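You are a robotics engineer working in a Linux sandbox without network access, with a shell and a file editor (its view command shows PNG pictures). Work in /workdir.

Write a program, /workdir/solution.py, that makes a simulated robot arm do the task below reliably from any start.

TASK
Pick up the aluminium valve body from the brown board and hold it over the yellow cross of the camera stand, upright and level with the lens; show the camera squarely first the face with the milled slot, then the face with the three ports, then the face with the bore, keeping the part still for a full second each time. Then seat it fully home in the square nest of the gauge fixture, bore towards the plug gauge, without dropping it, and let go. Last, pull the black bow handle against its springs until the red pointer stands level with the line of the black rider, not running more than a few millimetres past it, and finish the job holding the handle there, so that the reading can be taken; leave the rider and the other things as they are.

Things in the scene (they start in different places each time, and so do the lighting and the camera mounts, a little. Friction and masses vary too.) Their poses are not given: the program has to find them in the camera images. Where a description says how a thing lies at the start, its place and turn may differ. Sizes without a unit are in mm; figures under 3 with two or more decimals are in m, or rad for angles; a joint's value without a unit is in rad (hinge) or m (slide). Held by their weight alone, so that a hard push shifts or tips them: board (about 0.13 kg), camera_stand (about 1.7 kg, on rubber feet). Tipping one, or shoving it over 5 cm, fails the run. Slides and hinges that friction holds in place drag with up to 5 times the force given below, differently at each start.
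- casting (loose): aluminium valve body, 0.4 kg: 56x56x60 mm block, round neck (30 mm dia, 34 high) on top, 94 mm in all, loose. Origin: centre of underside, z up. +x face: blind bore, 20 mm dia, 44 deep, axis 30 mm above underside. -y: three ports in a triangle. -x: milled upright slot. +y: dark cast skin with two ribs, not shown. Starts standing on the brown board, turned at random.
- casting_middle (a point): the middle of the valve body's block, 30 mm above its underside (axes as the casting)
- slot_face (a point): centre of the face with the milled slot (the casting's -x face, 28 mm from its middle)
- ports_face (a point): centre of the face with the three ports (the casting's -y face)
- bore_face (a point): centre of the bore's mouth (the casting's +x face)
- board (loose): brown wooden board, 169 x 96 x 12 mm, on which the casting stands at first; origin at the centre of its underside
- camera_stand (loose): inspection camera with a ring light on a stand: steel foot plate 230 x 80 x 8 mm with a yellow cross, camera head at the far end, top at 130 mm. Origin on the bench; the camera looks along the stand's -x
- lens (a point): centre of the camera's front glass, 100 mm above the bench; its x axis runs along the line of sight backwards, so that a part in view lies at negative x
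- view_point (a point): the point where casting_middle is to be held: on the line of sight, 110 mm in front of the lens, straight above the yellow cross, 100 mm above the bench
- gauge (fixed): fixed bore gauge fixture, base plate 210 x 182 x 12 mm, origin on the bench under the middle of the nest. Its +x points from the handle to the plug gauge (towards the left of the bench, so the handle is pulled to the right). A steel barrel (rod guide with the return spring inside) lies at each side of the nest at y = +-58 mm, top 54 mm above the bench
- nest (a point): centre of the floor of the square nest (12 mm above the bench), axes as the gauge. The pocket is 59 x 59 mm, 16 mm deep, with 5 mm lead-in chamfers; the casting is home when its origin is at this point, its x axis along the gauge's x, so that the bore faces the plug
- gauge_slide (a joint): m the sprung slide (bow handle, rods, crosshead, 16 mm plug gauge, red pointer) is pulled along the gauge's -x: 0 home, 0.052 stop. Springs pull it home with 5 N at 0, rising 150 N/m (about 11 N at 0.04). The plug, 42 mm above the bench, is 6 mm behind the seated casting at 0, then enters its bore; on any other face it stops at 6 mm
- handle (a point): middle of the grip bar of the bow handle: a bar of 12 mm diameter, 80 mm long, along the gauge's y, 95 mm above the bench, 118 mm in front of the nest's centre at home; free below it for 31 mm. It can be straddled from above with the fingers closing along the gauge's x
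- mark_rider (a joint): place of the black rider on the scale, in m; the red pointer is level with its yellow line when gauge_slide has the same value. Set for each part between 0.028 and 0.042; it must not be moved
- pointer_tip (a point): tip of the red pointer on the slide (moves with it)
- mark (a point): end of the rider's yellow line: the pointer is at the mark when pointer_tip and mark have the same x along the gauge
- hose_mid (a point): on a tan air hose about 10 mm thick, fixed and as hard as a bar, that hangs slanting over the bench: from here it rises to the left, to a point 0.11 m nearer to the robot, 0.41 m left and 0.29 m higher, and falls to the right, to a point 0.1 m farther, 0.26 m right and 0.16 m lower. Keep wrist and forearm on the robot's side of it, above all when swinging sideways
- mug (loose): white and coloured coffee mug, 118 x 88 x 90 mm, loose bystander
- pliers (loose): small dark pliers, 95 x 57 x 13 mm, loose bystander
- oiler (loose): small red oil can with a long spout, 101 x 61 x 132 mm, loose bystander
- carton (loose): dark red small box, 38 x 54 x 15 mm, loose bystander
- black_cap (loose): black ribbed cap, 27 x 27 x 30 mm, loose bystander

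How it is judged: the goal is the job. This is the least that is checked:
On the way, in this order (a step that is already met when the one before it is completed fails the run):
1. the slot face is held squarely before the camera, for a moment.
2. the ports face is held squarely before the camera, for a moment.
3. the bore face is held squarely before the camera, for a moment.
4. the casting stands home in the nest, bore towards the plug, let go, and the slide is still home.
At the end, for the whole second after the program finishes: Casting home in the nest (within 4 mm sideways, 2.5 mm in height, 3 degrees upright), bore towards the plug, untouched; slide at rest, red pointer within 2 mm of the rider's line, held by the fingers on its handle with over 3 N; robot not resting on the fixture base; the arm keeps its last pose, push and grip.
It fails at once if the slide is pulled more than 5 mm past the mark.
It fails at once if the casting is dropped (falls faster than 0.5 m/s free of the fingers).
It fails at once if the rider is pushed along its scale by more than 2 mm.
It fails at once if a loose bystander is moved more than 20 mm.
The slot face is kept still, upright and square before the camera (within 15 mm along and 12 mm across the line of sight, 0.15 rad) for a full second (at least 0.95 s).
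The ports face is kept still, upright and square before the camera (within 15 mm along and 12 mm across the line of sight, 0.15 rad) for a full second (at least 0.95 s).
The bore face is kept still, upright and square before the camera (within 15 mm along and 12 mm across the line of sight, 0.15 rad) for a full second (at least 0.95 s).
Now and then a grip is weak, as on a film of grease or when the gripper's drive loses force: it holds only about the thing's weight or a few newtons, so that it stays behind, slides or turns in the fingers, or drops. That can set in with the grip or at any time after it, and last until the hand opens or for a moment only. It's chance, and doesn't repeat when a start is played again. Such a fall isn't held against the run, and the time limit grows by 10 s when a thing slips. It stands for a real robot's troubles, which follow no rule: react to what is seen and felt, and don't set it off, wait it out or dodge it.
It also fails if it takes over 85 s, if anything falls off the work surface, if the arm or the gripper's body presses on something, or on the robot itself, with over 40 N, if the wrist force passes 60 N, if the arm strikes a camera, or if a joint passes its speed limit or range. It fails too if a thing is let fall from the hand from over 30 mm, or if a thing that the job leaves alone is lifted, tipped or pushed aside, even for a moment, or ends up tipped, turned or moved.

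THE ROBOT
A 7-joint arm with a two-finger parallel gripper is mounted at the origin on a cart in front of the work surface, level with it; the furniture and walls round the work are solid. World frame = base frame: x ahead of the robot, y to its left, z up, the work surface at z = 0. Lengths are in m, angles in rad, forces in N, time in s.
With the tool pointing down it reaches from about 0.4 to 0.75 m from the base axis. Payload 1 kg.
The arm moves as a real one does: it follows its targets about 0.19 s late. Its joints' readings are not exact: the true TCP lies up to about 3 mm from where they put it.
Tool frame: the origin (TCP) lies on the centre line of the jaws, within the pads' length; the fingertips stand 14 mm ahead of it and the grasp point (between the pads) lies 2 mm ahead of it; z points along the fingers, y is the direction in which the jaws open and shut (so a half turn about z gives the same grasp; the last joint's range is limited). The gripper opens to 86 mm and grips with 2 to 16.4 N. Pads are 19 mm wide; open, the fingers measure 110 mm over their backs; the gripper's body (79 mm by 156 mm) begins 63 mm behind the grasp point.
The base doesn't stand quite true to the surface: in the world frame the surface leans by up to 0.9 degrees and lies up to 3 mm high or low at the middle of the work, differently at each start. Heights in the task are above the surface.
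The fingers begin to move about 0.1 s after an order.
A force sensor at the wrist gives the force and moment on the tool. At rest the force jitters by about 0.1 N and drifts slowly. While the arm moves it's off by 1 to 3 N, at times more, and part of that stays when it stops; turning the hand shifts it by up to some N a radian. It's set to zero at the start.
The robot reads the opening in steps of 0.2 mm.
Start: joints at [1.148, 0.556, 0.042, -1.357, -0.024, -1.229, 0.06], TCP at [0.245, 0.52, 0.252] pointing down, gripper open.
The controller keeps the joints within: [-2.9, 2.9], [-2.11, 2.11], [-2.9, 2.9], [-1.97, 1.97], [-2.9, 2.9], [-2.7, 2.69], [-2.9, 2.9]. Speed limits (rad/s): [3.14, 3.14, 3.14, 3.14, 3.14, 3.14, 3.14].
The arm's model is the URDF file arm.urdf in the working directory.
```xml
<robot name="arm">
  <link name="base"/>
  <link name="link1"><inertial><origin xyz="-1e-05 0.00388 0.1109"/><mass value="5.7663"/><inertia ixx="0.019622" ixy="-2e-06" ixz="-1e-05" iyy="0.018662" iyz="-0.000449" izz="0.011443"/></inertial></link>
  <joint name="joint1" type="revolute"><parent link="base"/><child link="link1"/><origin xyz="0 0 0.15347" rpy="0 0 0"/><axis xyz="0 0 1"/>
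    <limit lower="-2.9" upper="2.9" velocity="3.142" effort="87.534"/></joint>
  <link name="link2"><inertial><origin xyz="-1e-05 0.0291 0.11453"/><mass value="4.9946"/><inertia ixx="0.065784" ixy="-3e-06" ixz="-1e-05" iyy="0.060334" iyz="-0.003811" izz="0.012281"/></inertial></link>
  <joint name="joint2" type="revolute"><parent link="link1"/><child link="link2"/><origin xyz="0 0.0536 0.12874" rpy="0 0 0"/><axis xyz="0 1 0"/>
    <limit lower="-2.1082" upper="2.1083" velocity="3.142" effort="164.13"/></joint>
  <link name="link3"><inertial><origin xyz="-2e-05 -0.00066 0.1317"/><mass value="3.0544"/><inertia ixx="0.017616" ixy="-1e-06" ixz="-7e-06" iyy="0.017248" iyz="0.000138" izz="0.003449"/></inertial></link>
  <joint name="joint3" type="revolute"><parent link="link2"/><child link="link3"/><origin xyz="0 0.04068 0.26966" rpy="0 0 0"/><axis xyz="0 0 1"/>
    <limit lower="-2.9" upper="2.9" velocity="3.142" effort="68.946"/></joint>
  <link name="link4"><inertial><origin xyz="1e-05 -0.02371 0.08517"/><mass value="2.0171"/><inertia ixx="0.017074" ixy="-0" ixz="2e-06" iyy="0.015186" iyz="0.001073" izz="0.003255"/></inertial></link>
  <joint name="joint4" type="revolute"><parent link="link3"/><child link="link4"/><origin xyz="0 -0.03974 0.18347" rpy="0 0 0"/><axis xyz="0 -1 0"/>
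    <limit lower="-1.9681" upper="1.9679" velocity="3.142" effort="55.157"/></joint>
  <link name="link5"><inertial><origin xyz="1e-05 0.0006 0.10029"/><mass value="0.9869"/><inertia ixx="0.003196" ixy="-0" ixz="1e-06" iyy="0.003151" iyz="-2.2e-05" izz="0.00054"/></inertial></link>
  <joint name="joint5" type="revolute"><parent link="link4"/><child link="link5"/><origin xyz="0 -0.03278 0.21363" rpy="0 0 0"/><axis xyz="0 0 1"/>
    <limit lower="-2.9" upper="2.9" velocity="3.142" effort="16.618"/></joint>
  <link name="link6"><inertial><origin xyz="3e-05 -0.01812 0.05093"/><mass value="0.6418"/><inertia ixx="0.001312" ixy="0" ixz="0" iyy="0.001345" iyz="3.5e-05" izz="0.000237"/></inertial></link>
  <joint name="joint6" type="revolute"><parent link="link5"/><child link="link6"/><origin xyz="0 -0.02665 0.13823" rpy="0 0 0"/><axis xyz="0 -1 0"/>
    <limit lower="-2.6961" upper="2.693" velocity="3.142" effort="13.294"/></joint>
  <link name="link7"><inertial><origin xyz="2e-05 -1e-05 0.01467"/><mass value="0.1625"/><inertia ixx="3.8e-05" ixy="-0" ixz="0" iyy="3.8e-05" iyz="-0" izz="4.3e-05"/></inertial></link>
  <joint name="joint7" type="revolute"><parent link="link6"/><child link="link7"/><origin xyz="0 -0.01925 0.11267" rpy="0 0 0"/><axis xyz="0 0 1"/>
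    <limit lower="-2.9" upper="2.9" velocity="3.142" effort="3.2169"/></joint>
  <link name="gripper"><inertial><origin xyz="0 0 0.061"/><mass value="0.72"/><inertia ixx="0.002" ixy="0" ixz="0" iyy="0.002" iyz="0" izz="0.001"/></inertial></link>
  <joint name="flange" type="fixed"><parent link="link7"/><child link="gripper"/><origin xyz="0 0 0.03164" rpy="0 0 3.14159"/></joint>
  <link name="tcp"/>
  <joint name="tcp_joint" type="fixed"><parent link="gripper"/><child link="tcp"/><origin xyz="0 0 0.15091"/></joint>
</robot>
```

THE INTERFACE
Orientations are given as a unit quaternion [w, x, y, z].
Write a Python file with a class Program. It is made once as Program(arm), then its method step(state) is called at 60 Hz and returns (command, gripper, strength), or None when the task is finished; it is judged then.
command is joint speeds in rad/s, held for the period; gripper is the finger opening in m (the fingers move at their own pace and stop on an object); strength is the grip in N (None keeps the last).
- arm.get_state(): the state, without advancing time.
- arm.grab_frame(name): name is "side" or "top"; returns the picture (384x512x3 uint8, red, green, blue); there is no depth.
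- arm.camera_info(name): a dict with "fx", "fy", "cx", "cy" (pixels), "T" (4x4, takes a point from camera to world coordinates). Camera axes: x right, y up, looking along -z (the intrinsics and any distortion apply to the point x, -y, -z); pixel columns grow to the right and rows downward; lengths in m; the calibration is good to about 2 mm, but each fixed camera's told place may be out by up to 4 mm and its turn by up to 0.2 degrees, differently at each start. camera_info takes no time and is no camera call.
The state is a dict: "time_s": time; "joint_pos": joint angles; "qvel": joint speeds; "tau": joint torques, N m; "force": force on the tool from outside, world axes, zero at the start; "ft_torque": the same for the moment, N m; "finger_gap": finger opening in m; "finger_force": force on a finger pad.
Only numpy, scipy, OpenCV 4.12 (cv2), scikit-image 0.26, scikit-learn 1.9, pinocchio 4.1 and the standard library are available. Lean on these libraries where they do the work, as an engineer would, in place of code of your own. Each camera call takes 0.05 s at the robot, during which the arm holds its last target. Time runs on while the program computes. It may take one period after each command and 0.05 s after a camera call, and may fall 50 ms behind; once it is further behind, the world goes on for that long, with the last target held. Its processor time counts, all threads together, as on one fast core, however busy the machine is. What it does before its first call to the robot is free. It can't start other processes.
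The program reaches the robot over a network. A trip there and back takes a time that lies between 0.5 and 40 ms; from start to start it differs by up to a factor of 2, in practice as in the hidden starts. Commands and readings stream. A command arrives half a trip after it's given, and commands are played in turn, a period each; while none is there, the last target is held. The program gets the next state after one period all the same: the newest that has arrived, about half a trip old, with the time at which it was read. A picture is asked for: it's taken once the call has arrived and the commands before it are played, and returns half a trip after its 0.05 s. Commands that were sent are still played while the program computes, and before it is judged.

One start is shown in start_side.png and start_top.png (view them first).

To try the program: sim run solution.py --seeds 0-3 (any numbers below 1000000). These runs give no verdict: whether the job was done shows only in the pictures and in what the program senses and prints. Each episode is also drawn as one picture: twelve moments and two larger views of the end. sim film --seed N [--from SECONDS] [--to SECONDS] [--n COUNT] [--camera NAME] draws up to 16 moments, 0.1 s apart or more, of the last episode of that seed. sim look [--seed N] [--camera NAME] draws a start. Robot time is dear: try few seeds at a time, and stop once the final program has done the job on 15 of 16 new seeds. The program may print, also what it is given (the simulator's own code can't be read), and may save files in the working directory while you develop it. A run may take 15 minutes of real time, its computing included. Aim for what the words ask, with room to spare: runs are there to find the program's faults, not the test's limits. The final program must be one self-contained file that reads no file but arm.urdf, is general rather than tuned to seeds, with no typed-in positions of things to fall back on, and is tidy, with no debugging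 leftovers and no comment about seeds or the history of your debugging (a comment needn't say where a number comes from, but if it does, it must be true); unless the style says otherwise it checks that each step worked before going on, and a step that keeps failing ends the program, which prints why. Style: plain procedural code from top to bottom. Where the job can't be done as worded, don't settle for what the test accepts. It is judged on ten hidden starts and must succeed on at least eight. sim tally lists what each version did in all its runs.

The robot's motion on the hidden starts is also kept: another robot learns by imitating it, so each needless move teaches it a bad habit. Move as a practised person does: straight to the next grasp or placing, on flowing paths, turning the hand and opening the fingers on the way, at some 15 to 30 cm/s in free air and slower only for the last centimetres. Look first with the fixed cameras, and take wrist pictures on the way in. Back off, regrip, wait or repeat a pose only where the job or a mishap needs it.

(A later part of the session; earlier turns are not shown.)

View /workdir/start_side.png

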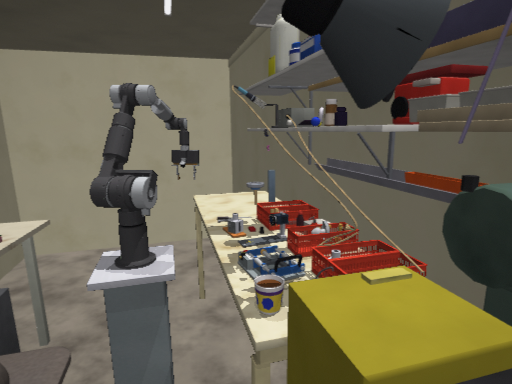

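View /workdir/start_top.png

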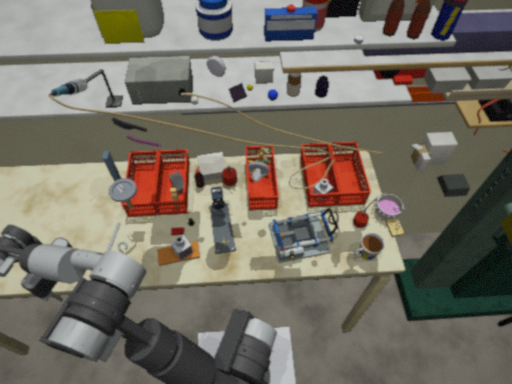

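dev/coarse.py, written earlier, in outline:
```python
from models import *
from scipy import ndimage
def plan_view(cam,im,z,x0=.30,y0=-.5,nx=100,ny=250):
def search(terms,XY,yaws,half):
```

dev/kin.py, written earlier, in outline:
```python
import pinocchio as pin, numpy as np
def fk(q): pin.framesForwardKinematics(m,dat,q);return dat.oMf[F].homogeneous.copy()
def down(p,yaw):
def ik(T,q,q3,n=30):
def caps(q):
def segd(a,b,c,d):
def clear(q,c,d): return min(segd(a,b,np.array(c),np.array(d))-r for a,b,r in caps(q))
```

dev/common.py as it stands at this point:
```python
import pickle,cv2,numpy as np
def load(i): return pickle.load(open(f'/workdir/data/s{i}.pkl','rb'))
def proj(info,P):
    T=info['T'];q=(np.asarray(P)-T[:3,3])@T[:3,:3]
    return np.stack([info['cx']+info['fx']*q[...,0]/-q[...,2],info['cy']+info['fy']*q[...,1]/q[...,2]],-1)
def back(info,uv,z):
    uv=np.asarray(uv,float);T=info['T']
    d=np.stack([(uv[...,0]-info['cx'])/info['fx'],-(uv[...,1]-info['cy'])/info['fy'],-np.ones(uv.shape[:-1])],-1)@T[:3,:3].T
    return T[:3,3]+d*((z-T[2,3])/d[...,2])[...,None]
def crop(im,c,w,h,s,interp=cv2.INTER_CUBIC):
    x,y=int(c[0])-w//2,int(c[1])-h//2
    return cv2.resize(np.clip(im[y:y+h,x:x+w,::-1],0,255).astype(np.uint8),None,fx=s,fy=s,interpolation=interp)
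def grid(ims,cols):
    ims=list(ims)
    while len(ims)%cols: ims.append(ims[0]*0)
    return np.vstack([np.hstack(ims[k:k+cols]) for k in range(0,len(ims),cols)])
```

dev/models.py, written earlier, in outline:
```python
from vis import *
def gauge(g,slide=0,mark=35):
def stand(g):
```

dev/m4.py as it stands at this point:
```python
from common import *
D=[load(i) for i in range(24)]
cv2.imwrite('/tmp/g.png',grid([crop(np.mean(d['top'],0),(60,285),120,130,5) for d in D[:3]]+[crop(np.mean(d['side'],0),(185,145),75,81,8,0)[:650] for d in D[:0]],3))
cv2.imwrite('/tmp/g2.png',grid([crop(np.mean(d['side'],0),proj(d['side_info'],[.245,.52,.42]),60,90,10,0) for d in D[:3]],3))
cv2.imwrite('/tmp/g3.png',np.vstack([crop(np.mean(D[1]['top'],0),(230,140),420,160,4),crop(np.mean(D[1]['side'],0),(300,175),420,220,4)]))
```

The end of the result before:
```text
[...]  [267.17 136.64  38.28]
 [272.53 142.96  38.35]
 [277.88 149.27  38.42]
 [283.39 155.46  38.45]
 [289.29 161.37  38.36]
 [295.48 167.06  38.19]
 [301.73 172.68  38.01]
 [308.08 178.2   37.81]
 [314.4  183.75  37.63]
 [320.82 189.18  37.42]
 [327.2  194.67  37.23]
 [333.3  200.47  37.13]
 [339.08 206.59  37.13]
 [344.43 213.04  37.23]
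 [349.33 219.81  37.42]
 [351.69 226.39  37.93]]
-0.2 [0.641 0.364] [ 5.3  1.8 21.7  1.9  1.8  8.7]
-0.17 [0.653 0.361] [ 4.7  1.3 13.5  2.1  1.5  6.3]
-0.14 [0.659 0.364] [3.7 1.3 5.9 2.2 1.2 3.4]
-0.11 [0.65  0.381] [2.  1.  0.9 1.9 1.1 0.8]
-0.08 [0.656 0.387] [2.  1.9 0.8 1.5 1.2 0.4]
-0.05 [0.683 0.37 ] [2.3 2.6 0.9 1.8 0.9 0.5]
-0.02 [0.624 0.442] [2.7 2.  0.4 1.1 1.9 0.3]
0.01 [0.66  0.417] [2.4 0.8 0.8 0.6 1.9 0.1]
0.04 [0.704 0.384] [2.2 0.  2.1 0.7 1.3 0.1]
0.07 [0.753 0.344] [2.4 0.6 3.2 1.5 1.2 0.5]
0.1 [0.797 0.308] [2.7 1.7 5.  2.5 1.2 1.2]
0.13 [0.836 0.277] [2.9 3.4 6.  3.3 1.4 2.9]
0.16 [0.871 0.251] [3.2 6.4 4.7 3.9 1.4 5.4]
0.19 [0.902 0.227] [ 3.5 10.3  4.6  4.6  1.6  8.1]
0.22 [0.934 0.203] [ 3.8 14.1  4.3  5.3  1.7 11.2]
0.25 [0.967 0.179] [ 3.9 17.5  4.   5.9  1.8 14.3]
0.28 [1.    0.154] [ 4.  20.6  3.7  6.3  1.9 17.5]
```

```bash
cd /workdir && cat >> dev/hose2.py <<'E'
print()
for a,b in[((82,110.3),(231,97.5)),((163,121.6),(248.5,115)),((254,139.9),(282,154)),((280,142.3),(307,177)),((300,143.5),(319,187.5)),((320,145.3),(336,203.5)),((331,149.2),(349,219.5))]:
    print(tri(d,a,b).round(3))
E
python3 dev/hose2.py | tail -8
```

```text

[0.514 0.372 0.713]
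[0.561 0.202 0.611]
[ 0.633 -0.053  0.43 ]
[ 0.7   -0.152  0.338]
[ 0.714 -0.229  0.305]
[ 0.738 -0.315  0.257]
[ 0.757 -0.37   0.208]
```

```bash
cd /workdir && mkdir -p logs && cat > dev/explore.py <<'E'
import sys,time;sys.path.insert(0,'/workdir/dev')
from coarse import *
from kin import fk,ik,down
def tri(V,T,sh):
    A=[];B=[]
    for (n,c,im),s in zip(V,sh):
        o=c['T'][:3,3];v=back(c,proj(c,T[:3,3])+s,0.)-o;v/=np.linalg.norm(v);P=np.eye(3)-np.outer(v,v);A.append(P);B.append(P@o)
    A.append([[0,0,1]]);B.append([T[2,3]])
    return np.linalg.lstsq(np.vstack(A),np.hstack(B),rcond=None)[0]
yaw=lambda T:np.arctan2(T[1,0],T[0,0])
class Program:
    def __init__(s,arm):
        s.arm=arm;s.log=[];s.pics=[];s.g=pickle.load(open('/workdir/data/gauge.pkl','rb'))[0];s.gen=s.main();s.tag=''
    def step(s,st):
        s.st=st;r=next(s.gen,None)
        if r is None: pickle.dump((s.log,s.pics,s.d),open('/workdir/logs/x_%d.pkl'%time.time_ns(),'wb'))
        else: s.log.append(dict(st,qc=s.q.copy(),x=s.x.copy(),tag=s.tag,grip=s.grip))
        return r
    def snap(s): s.pics.append((s.tag,s.st,{c:[s.arm.grab_frame(c) for i in range(2)] for c in('top','side')}))
    def send(s,x):
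        q=ik(down(x[:3],x[3]),s.q,x[4],2);v=(q-s.q)*60;s.q=q;s.x=x;return v,s.grip,16.4
    def go(s,x,T,tag=None,stop=None):
        s.tag=tag or s.tag;x0=s.x.copy();x=np.array(x);n=int(T*60)
        for i in range(1,n+1):
            u=i/n;yield s.send(x0+(x-x0)*(u**3*(10-15*u+6*u*u) if stop is None else u))
            if stop and stop(): return
    def main(s):
        d=s.d={}
        for c in('top','side'): d[c+'_info']=s.arm.camera_info(c);d[c]=[s.arm.grab_frame(c) for i in range(3)]
        V=views(d);Tg,Ts,Tc,sc=coarse(d)
        g=fit(V,lambda m:gauge(s.g,0,m),Tg,[35]);st=fit(V,lambda:stand(S),Ts)
        c=min([fit(V,lambda:casting(C),turned(Tc,[0,0,a]),softs=(1.2,1.2,.6,.6,.6,.4)) for a in(-.6,0,.6)],key=lambda c:sum(c[3]))
        pg,ps,pc=[tri(V,f[0],f[2]) for f in(g,st,c)];ag,as_,ac=[yaw(f[0]) for f in(g,st,c)];print(pg,ps,pc,ag,as_,ac,g[1])
        s.q=s.st['joint_pos'].copy();T=fk(s.q);s.x=np.r_[T[:3,3],yaw(T),s.q[2]];s.grip=.07;h=np.pi/2;Z=np.array([0,0,1.]);E=-.7
        yield from s.go([*(pc+.14*Z),ac-h,E],2,'hover');yield from s.go(s.x,.6);s.snap()
        yield from s.go([*(pc+.081*Z),ac-h,E],.9,'down');yield from s.go(s.x,.5);s.snap()
        s.grip=0;yield from s.go(s.x,1.2,'close');s.snap()
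        yield from s.go([*(pc+.13*Z),ac-h,E],.8,'lift')
        for k in range(3):
            yield from s.go([*(ps+.151*Z),as_+h-k*h,E],1.6 if k==0 else 1.2,'turn%d'%k);yield from s.go(s.x,1.,'show%d'%k);s.snap()
        yield from s.go([*(pg+.151*Z),ag-h,E],1.6,'carry');yield from s.go([*(pg+.115*Z),ag-h,E],.8,'above');yield from s.go(s.x,.5);s.snap()
        f0=s.st['force'].copy()
        yield from s.go([*(pg+.085*Z),ag-h,E],3,'insert',lambda:s.st['force'][2]-f0[2]>7);yield from s.go(s.x,.5,'seated');s.snap();print(s.x[2]-pg[2],s.st['force']-f0)
        s.grip=.05;yield from s.go(s.x,.7,'open');yield from s.go([*(pg+.14*Z),ag-h,E],.7,'up')
        ex=np.array([np.cos(ag),np.sin(ag),0]);ph=pg-.118*ex
        yield from s.go([*(ph+.14*Z),ag-h,E],1,'over');yield from s.go([*(ph+.095*Z),ag-h,E],.8,'down2');yield from s.go(s.x,.4);s.snap()
        s.grip=0;yield from s.go(s.x,1.,'close2');s.snap()
        yield from s.go([*(ph+.095*Z-ex*g[1][0]*1e-3),ag-h,E],1.5,'pull');yield from s.go(s.x,1.,'hold');s.snap()
E
sim run dev/explore.py --seeds 1; ls pics logs
```

```text
seed 1: ran (30.39 s, 0.58 s of it while the program computed)
  peaks (forces smoothed over 0.04 s; joint_speed as a share of its limit): {'wrist_N': 12.49, 'joint_speed': 0.82}
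  printed:
    [ 0.50661052 -0.21882191 -0.00321569] [ 0.41622695  0.14618909 -0.00306975] [0.45333272 0.29111427 0.00982417] 1.5612810767096774 0.011372287835596424 1.2440471043354822 [29.8248104]
    0.09066666666666667 [ 3.27505216  1.23907353 14.22052431]
seed 1 drawn, picture: /workdir/pics/film_25_1.png
1 run
logs:
x_1799220433377687747.pkl

pics:
film_25_1.png
look_1.png
look_2.png
```

View /workdir/pics/film_25_1.png

```bash
cd /workdir && python3 -c "import matplotlib; print(matplotlib.__version__)"; cat > dev/plot.py <<'E'
import numpy as np,cv2
COL=[(0,0,220),(0,150,0),(220,0,0),(0,150,200),(200,0,200),(200,150,0),(0,0,0)]
def plot(t,panels,tags=None,W=1800,H=210,out='/tmp/p.png'):
    im=np.full((H*len(panels)+20,W,3),255,np.uint8);X=(70+(t-t[0])/(t[-1]-t[0])*(W-80))
    stp=[s for s in(.1,.2,.5,1,2,5) if (t[-1]-t[0])/s<40][0]
    for s in np.arange(np.ceil(t[0]/stp)*stp,t[-1],stp):
        x=int(np.interp(s,t,X));cv2.line(im,(x,0),(x,im.shape[0]-18),(230,230,230));cv2.putText(im,'%.4g'%s,(x-8,im.shape[0]-4),0,.4,0)
    for k,(name,Y) in enumerate(panels):
        Y=np.array(Y,float).reshape(len(t),-1);lo,hi=np.nanmin(Y),np.nanmax(Y)+1e-9;f=lambda y:k*H+H-8-(y-lo)/(hi-lo)*(H-24)
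        for y in np.linspace(lo,hi,5): cv2.line(im,(70,int(f(y))),(W,int(f(y))),(225,225,225));cv2.putText(im,'%.4g'%y,(2,int(f(y))+4),0,.4,0)
        for j in range(Y.shape[1]): cv2.polylines(im,[(np.c_[X,f(Y[:,j])]*16).astype(np.int32)],False,COL[j%7],1,cv2.LINE_AA,4)
        cv2.putText(im,name,(80,k*H+14),0,.5,0)
    if tags:
        n=0
        for i in range(len(t)):
            if i==0 or tags[i]!=tags[i-1]: cv2.line(im,(int(X[i]),0),(int(X[i]),im.shape[0]),(150,200,150));cv2.putText(im,str(tags[i]),(int(X[i]),30+12*(n%3)),0,.4,(0,90,0));n+=1
    cv2.imwrite(out,im)
E
cat > dev/an1.py <<'E'
import glob,pickle;from plot import *;from kin import fk
L,pics,d=pickle.load(open(sorted(glob.glob('logs/x_*'))[-1],'rb'));A=lambda k:np.array([l[k] for l in L]);t=A('time_s')
P=np.array([fk(q)[:3,3] for q in A('joint_pos')]);X=A('x')[:,:3];n=12
lag=lambda Y:np.vstack([Y[:1].repeat(n,0),Y[:-n]])
plot(t,[('tcp-cmd lagged mm',np.clip(1e3*(P-lag(X)),-8,8)),('q-qc lagged',np.clip(A('joint_pos')-lag(A('qc')),-.02,.02)),('force',A('force')),('torque',A('ft_torque')),('gap',A('finger_gap')*1e3),('ff',A('finger_force')),('pos',P)],list(A('tag')))
E
python3 dev/an1.py
```

View /tmp/p.png

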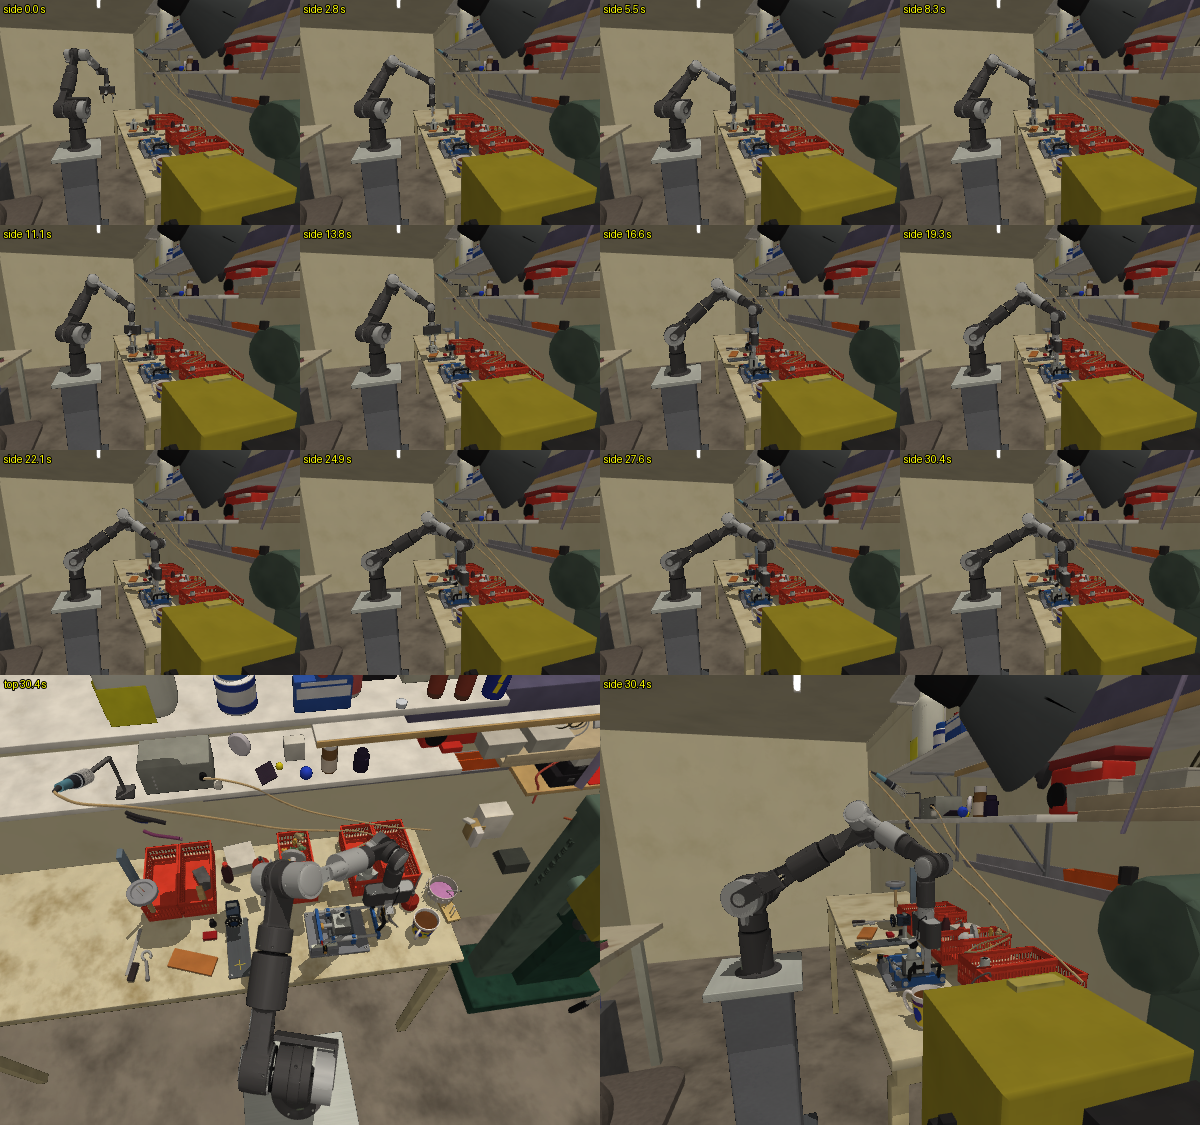

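```text
Traceback (most recent call last):
  File "<string>", line 1, in <module>
    import matplotlib; print(matplotlib.__version__)
    ^^^^^^^^^^^^^^^^^
ModuleNotFoundError: No module named 'matplotlib'
```

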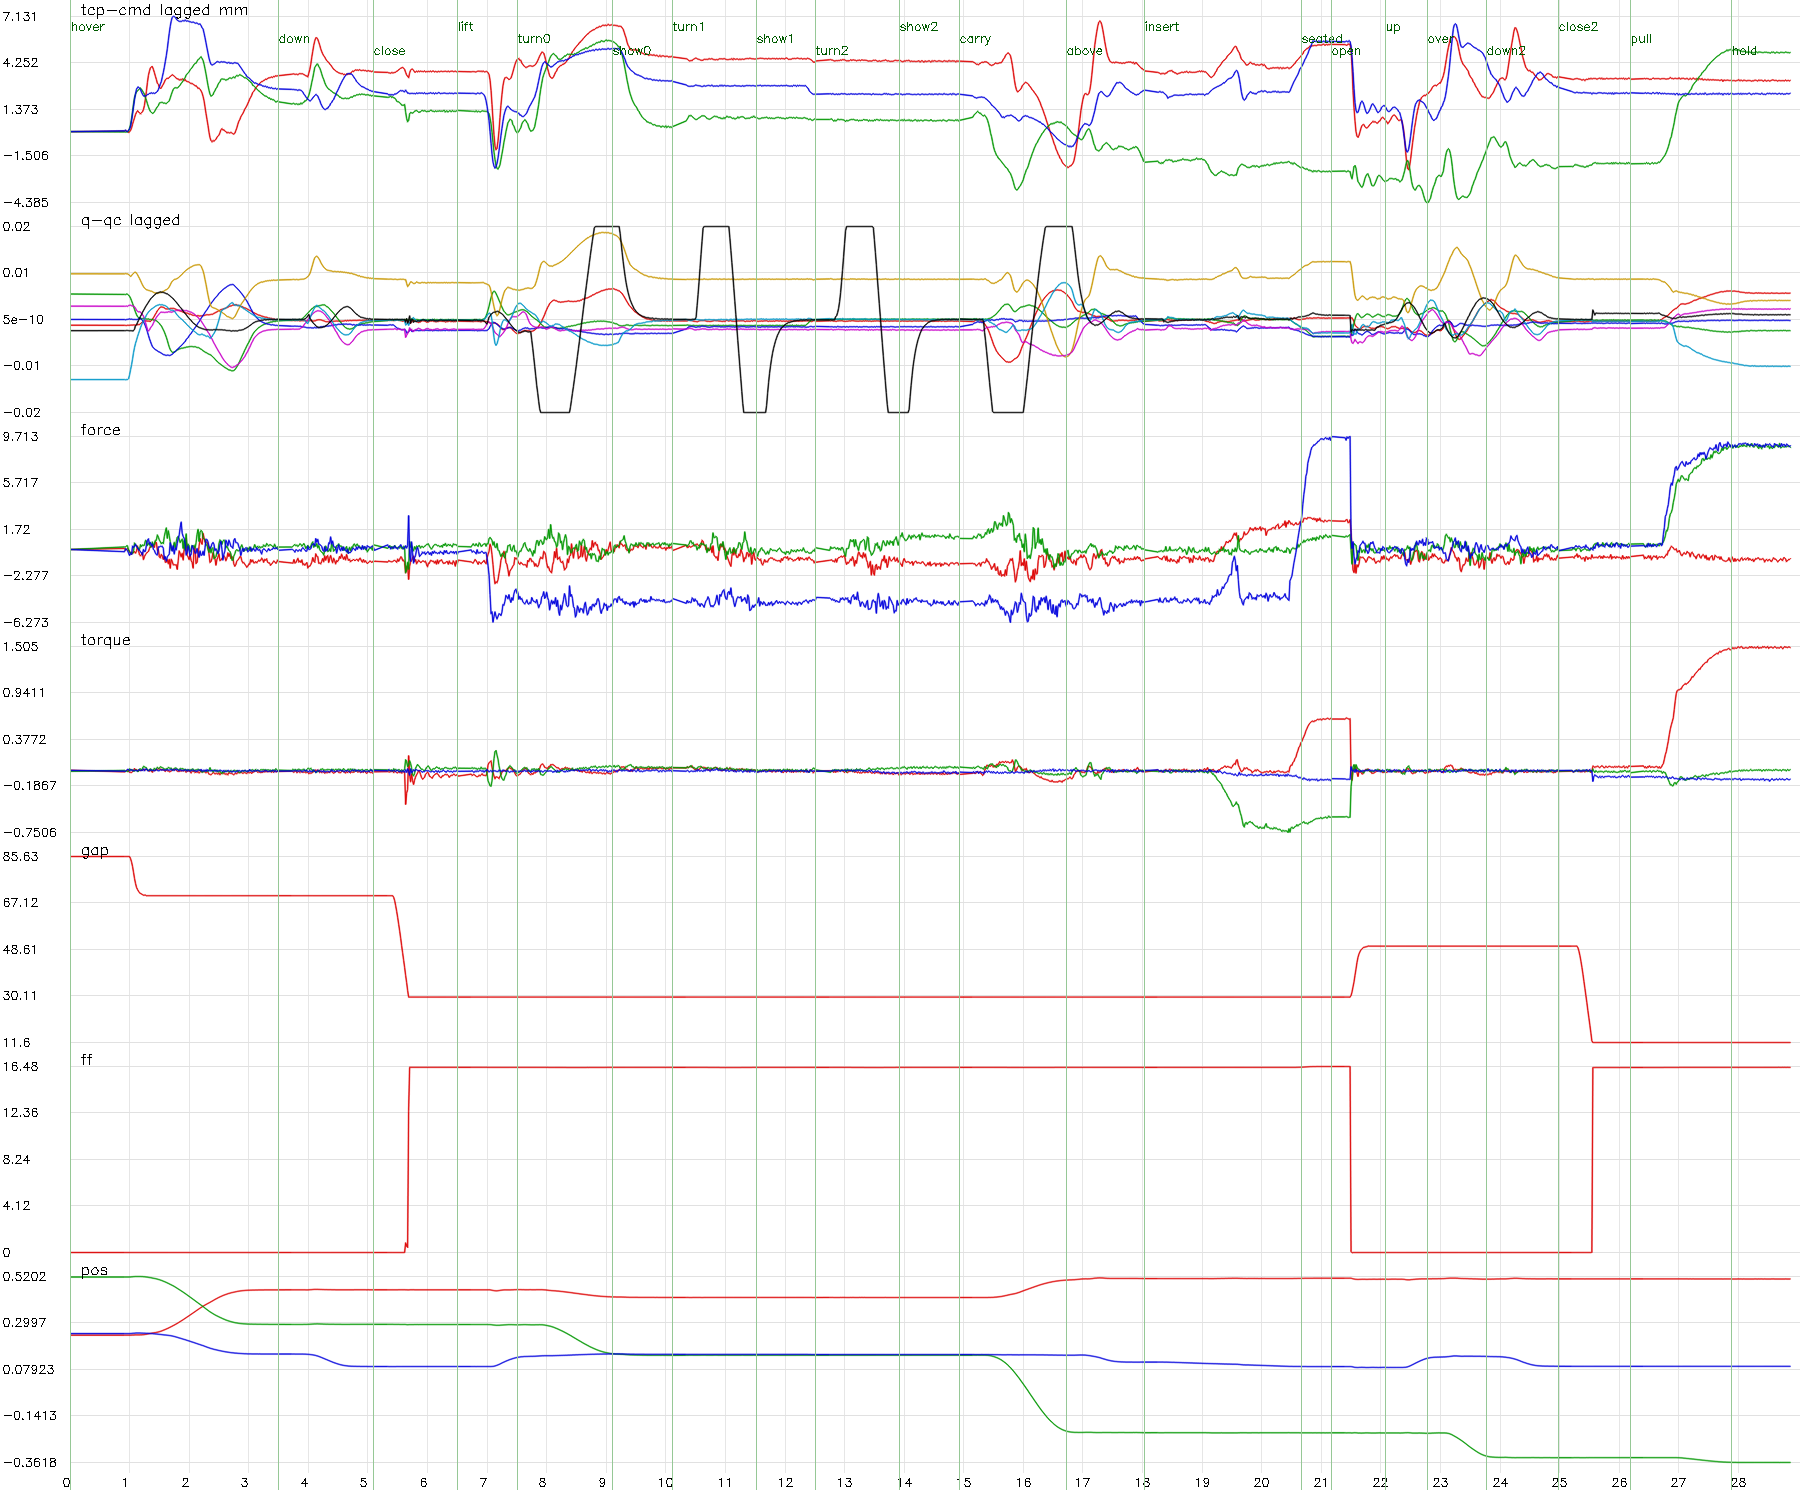

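```bash
cd /workdir && cat > dev/an2.py <<'E'
import glob;from common import *;from kin import fk
L,pics,d=pickle.load(open(sorted(glob.glob('logs/x_*'))[-1],'rb'))
for c,out in(('top','/tmp/g.png'),('side','/tmp/g2.png')):
    o=[]
    for tag,st,im in pics:
        p=fk(st['joint_pos'])[:3,3];x=crop(np.mean(im[c],0),proj(d[c+'_info'],p+[0,0,.02]),90,90,5,cv2.INTER_CUBIC);cv2.putText(x,tag,(5,20),0,.6,(255,255,255));o.append(x)
    cv2.imwrite(out,grid(o,4))
E
python3 dev/an2.py
```

View /tmp/g.png

View /tmp/g2.png

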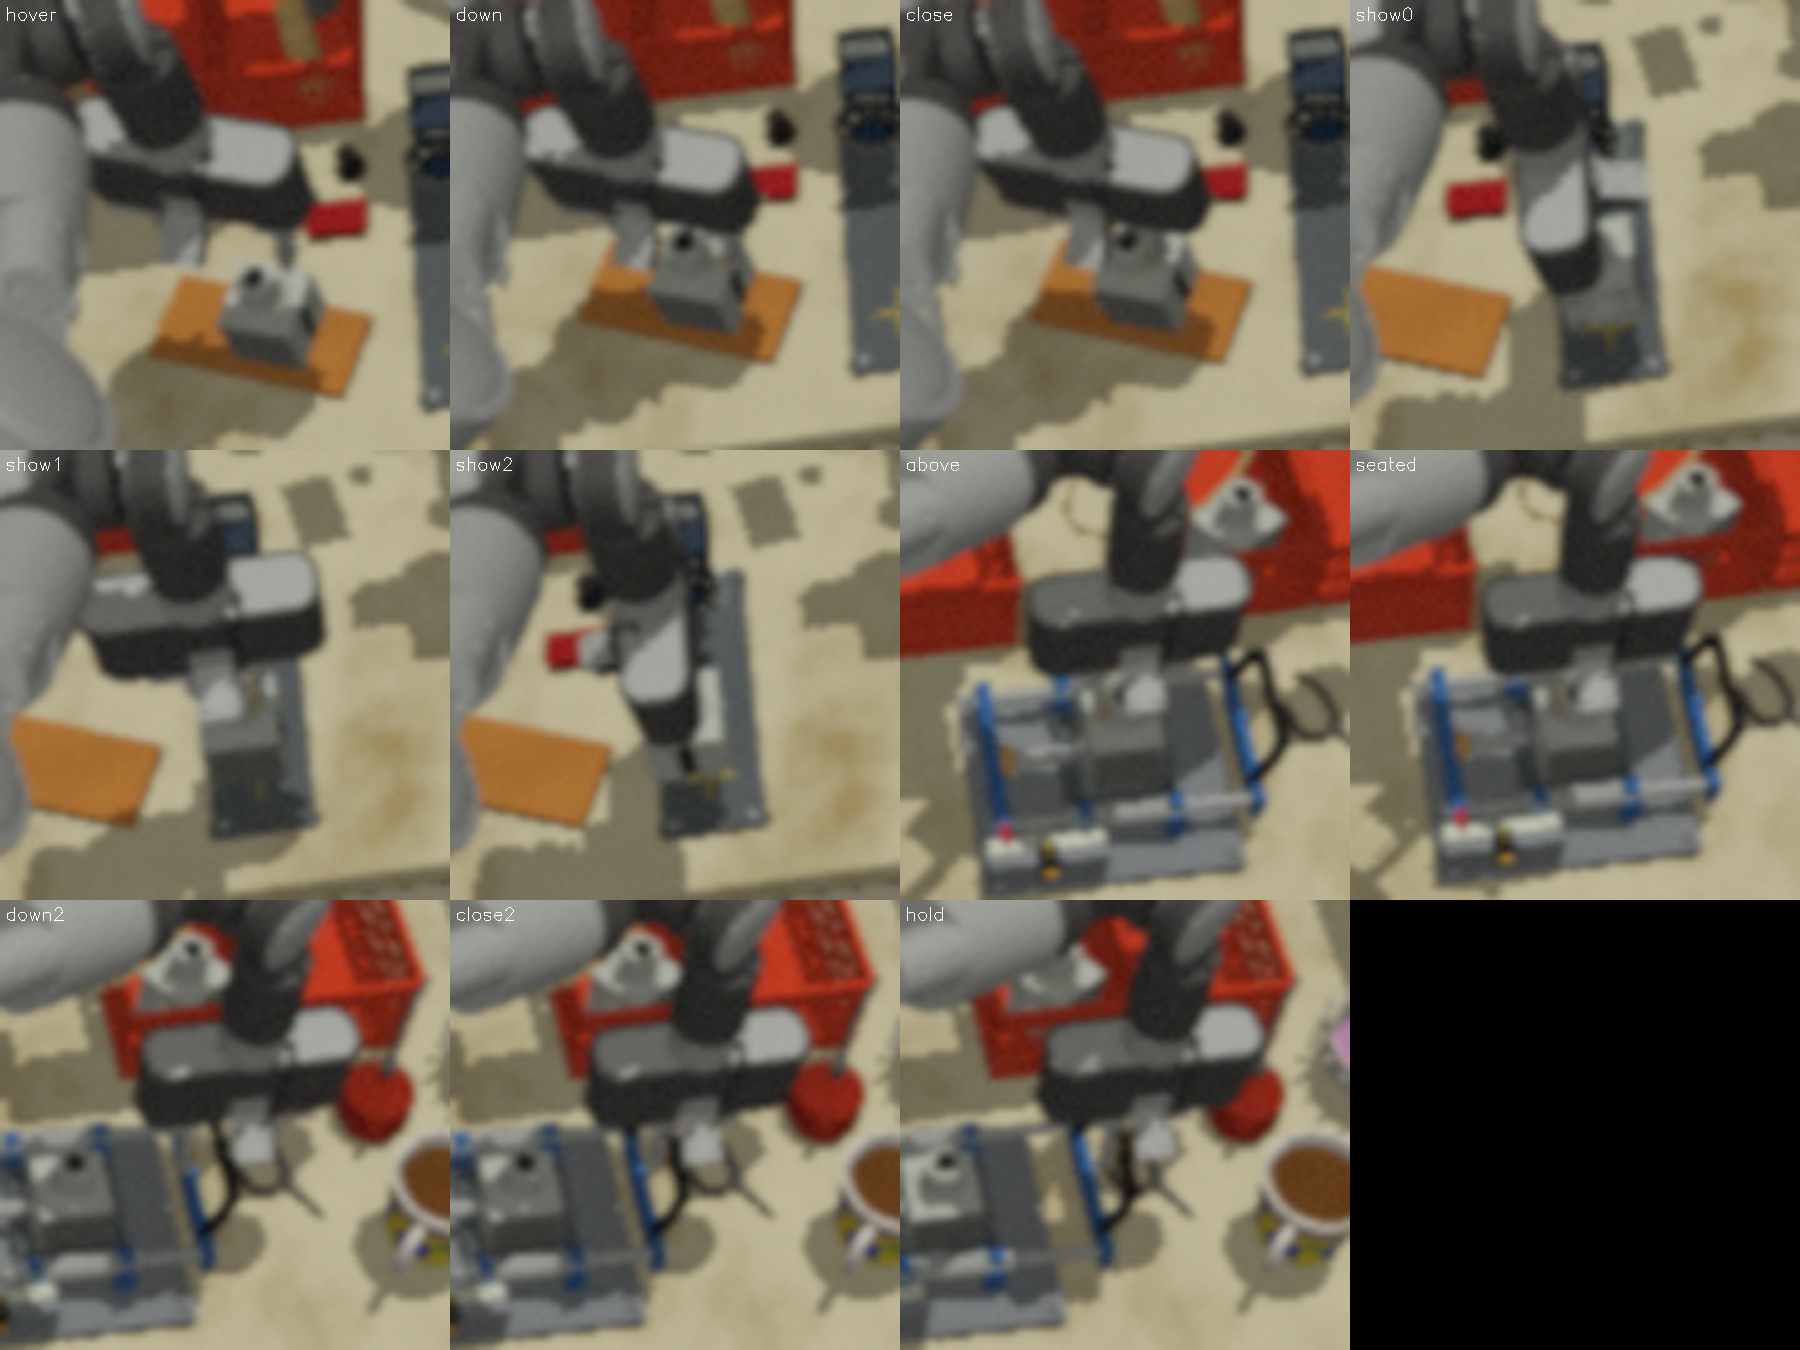

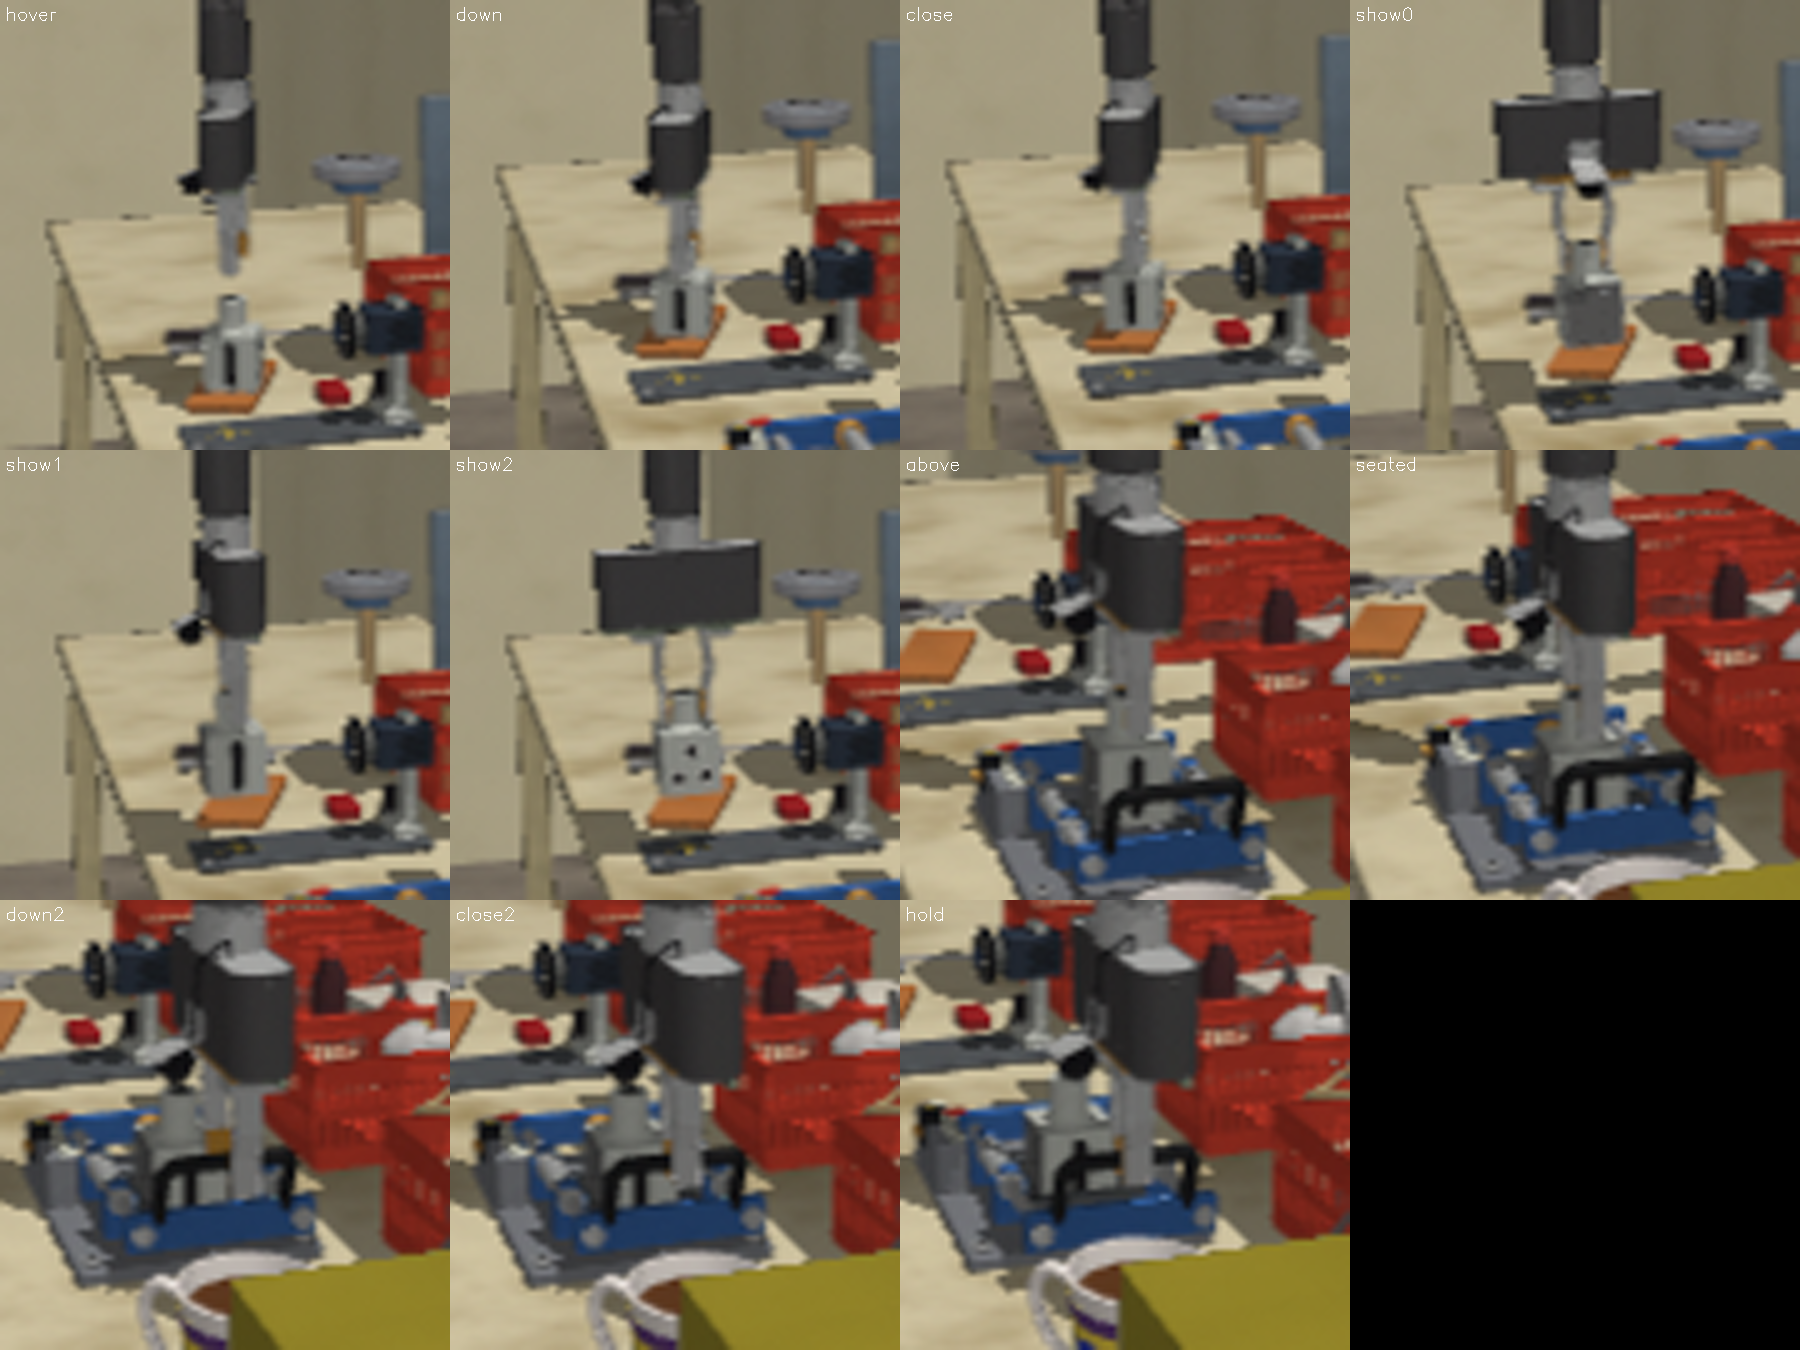

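```bash
cd /workdir && cat > dev/sr.py <<'E'
from models import *
g,poses=pickle.load(open('data/gauge.pkl','rb'))
def rect(i,z,X,Y,k=0):
    n,cam,im=VV[i][k];T,ex,sh,_=poses[i]
    uv=proj(shifted(cam,sh[k]),place(T,np.stack([X,Y,X*0+z],-1))).astype('f4')
    r=cv2.remap(im,uv[...,0],uv[...,1],cv2.INTER_LANCZOS4);return r/r.mean()*120
VV=[views(load(i)) for i in range(24)]
def sharp(a,s): return a+1.5*(a-blur(a,s))
X,Y=np.meshgrid(np.arange(130,-140,-.25),np.arange(-100,125,.25))
a=sharp(np.mean([rect(i,55,X,Y) for i in range(24)],0),12)
a=up(a,1)
for x in range(-120,121,20): cv2.putText(a,str(x),(int((130-x)*4),12),0,.4,(0,0,255));a[15:25,(130-x)*4]=0
for y in range(-80,121,20): cv2.putText(a,str(y),(0,(y+100)*4),0,.4,(0,0,255));a[(y+100)*4,25:35]=0
X,Y=np.meshgrid(np.arange(30,-30,-.1),np.arange(50,140,.1))
b=up(sharp(np.mean([rect(i,60,X+g['ptx']-poses[i][1][0],Y) for i in range(24)],0),30),1)
cv2.imwrite('/tmp/g.png',np.hstack([a,b]))
E
python3 dev/sr.py
cat > dev/lag.py <<'E'
import glob,pickle,numpy as np
from scipy import optimize,signal
L,pics,d=pickle.load(open(sorted(glob.glob('logs/x_*'))[-1],'rb'));A=lambda k:np.array([l[k] for l in L]);t=A('time_s');q=A('joint_pos');qc=A('qc');tag=A('tag')
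print(np.unique(np.diff(t).round(3),return_counts=True))
m=np.isin(tag,['hover','turn0','show0','turn1','show1','turn2','show2','carry','above'])&(t>1.5)
def mod(p,u):
    y=np.interp(t-p[0],t,u)
    for tau in p[1:]:
        a=np.exp(-1/60/abs(tau));y=signal.lfilter([1-a],[1,-a],y-y[0])+y[0]
    return y
for j in range(7):
    def f(p): e=(mod(p,qc[:,j])-q[:,j])[m];return e-e.mean()
    r=optimize.least_squares(f,[.08,.1],loss='soft_l1',f_scale=1e-3);print(j,r.x.round(3),r.fun.std().round(5),np.abs(r.fun).max().round(4))
E
python3 dev/lag.py
```

View /tmp/g.png

```text
(array([0.017, 0.217, 0.225, 0.908]), array([1544,    3,    7,    1]))
0 [0.115 0.092] 0.0018 0.0046
1 [0.134 0.082] 0.00224 0.0067
2 [0.086 0.124] 0.00099 0.0023
3 [0.1   0.131] 0.00216 0.0068
4 [0.094 0.116] 0.00123 0.0044
5 [0.099 0.123] 0.00124 0.0035
6 [0.09  0.117] 0.00076 0.0026
```

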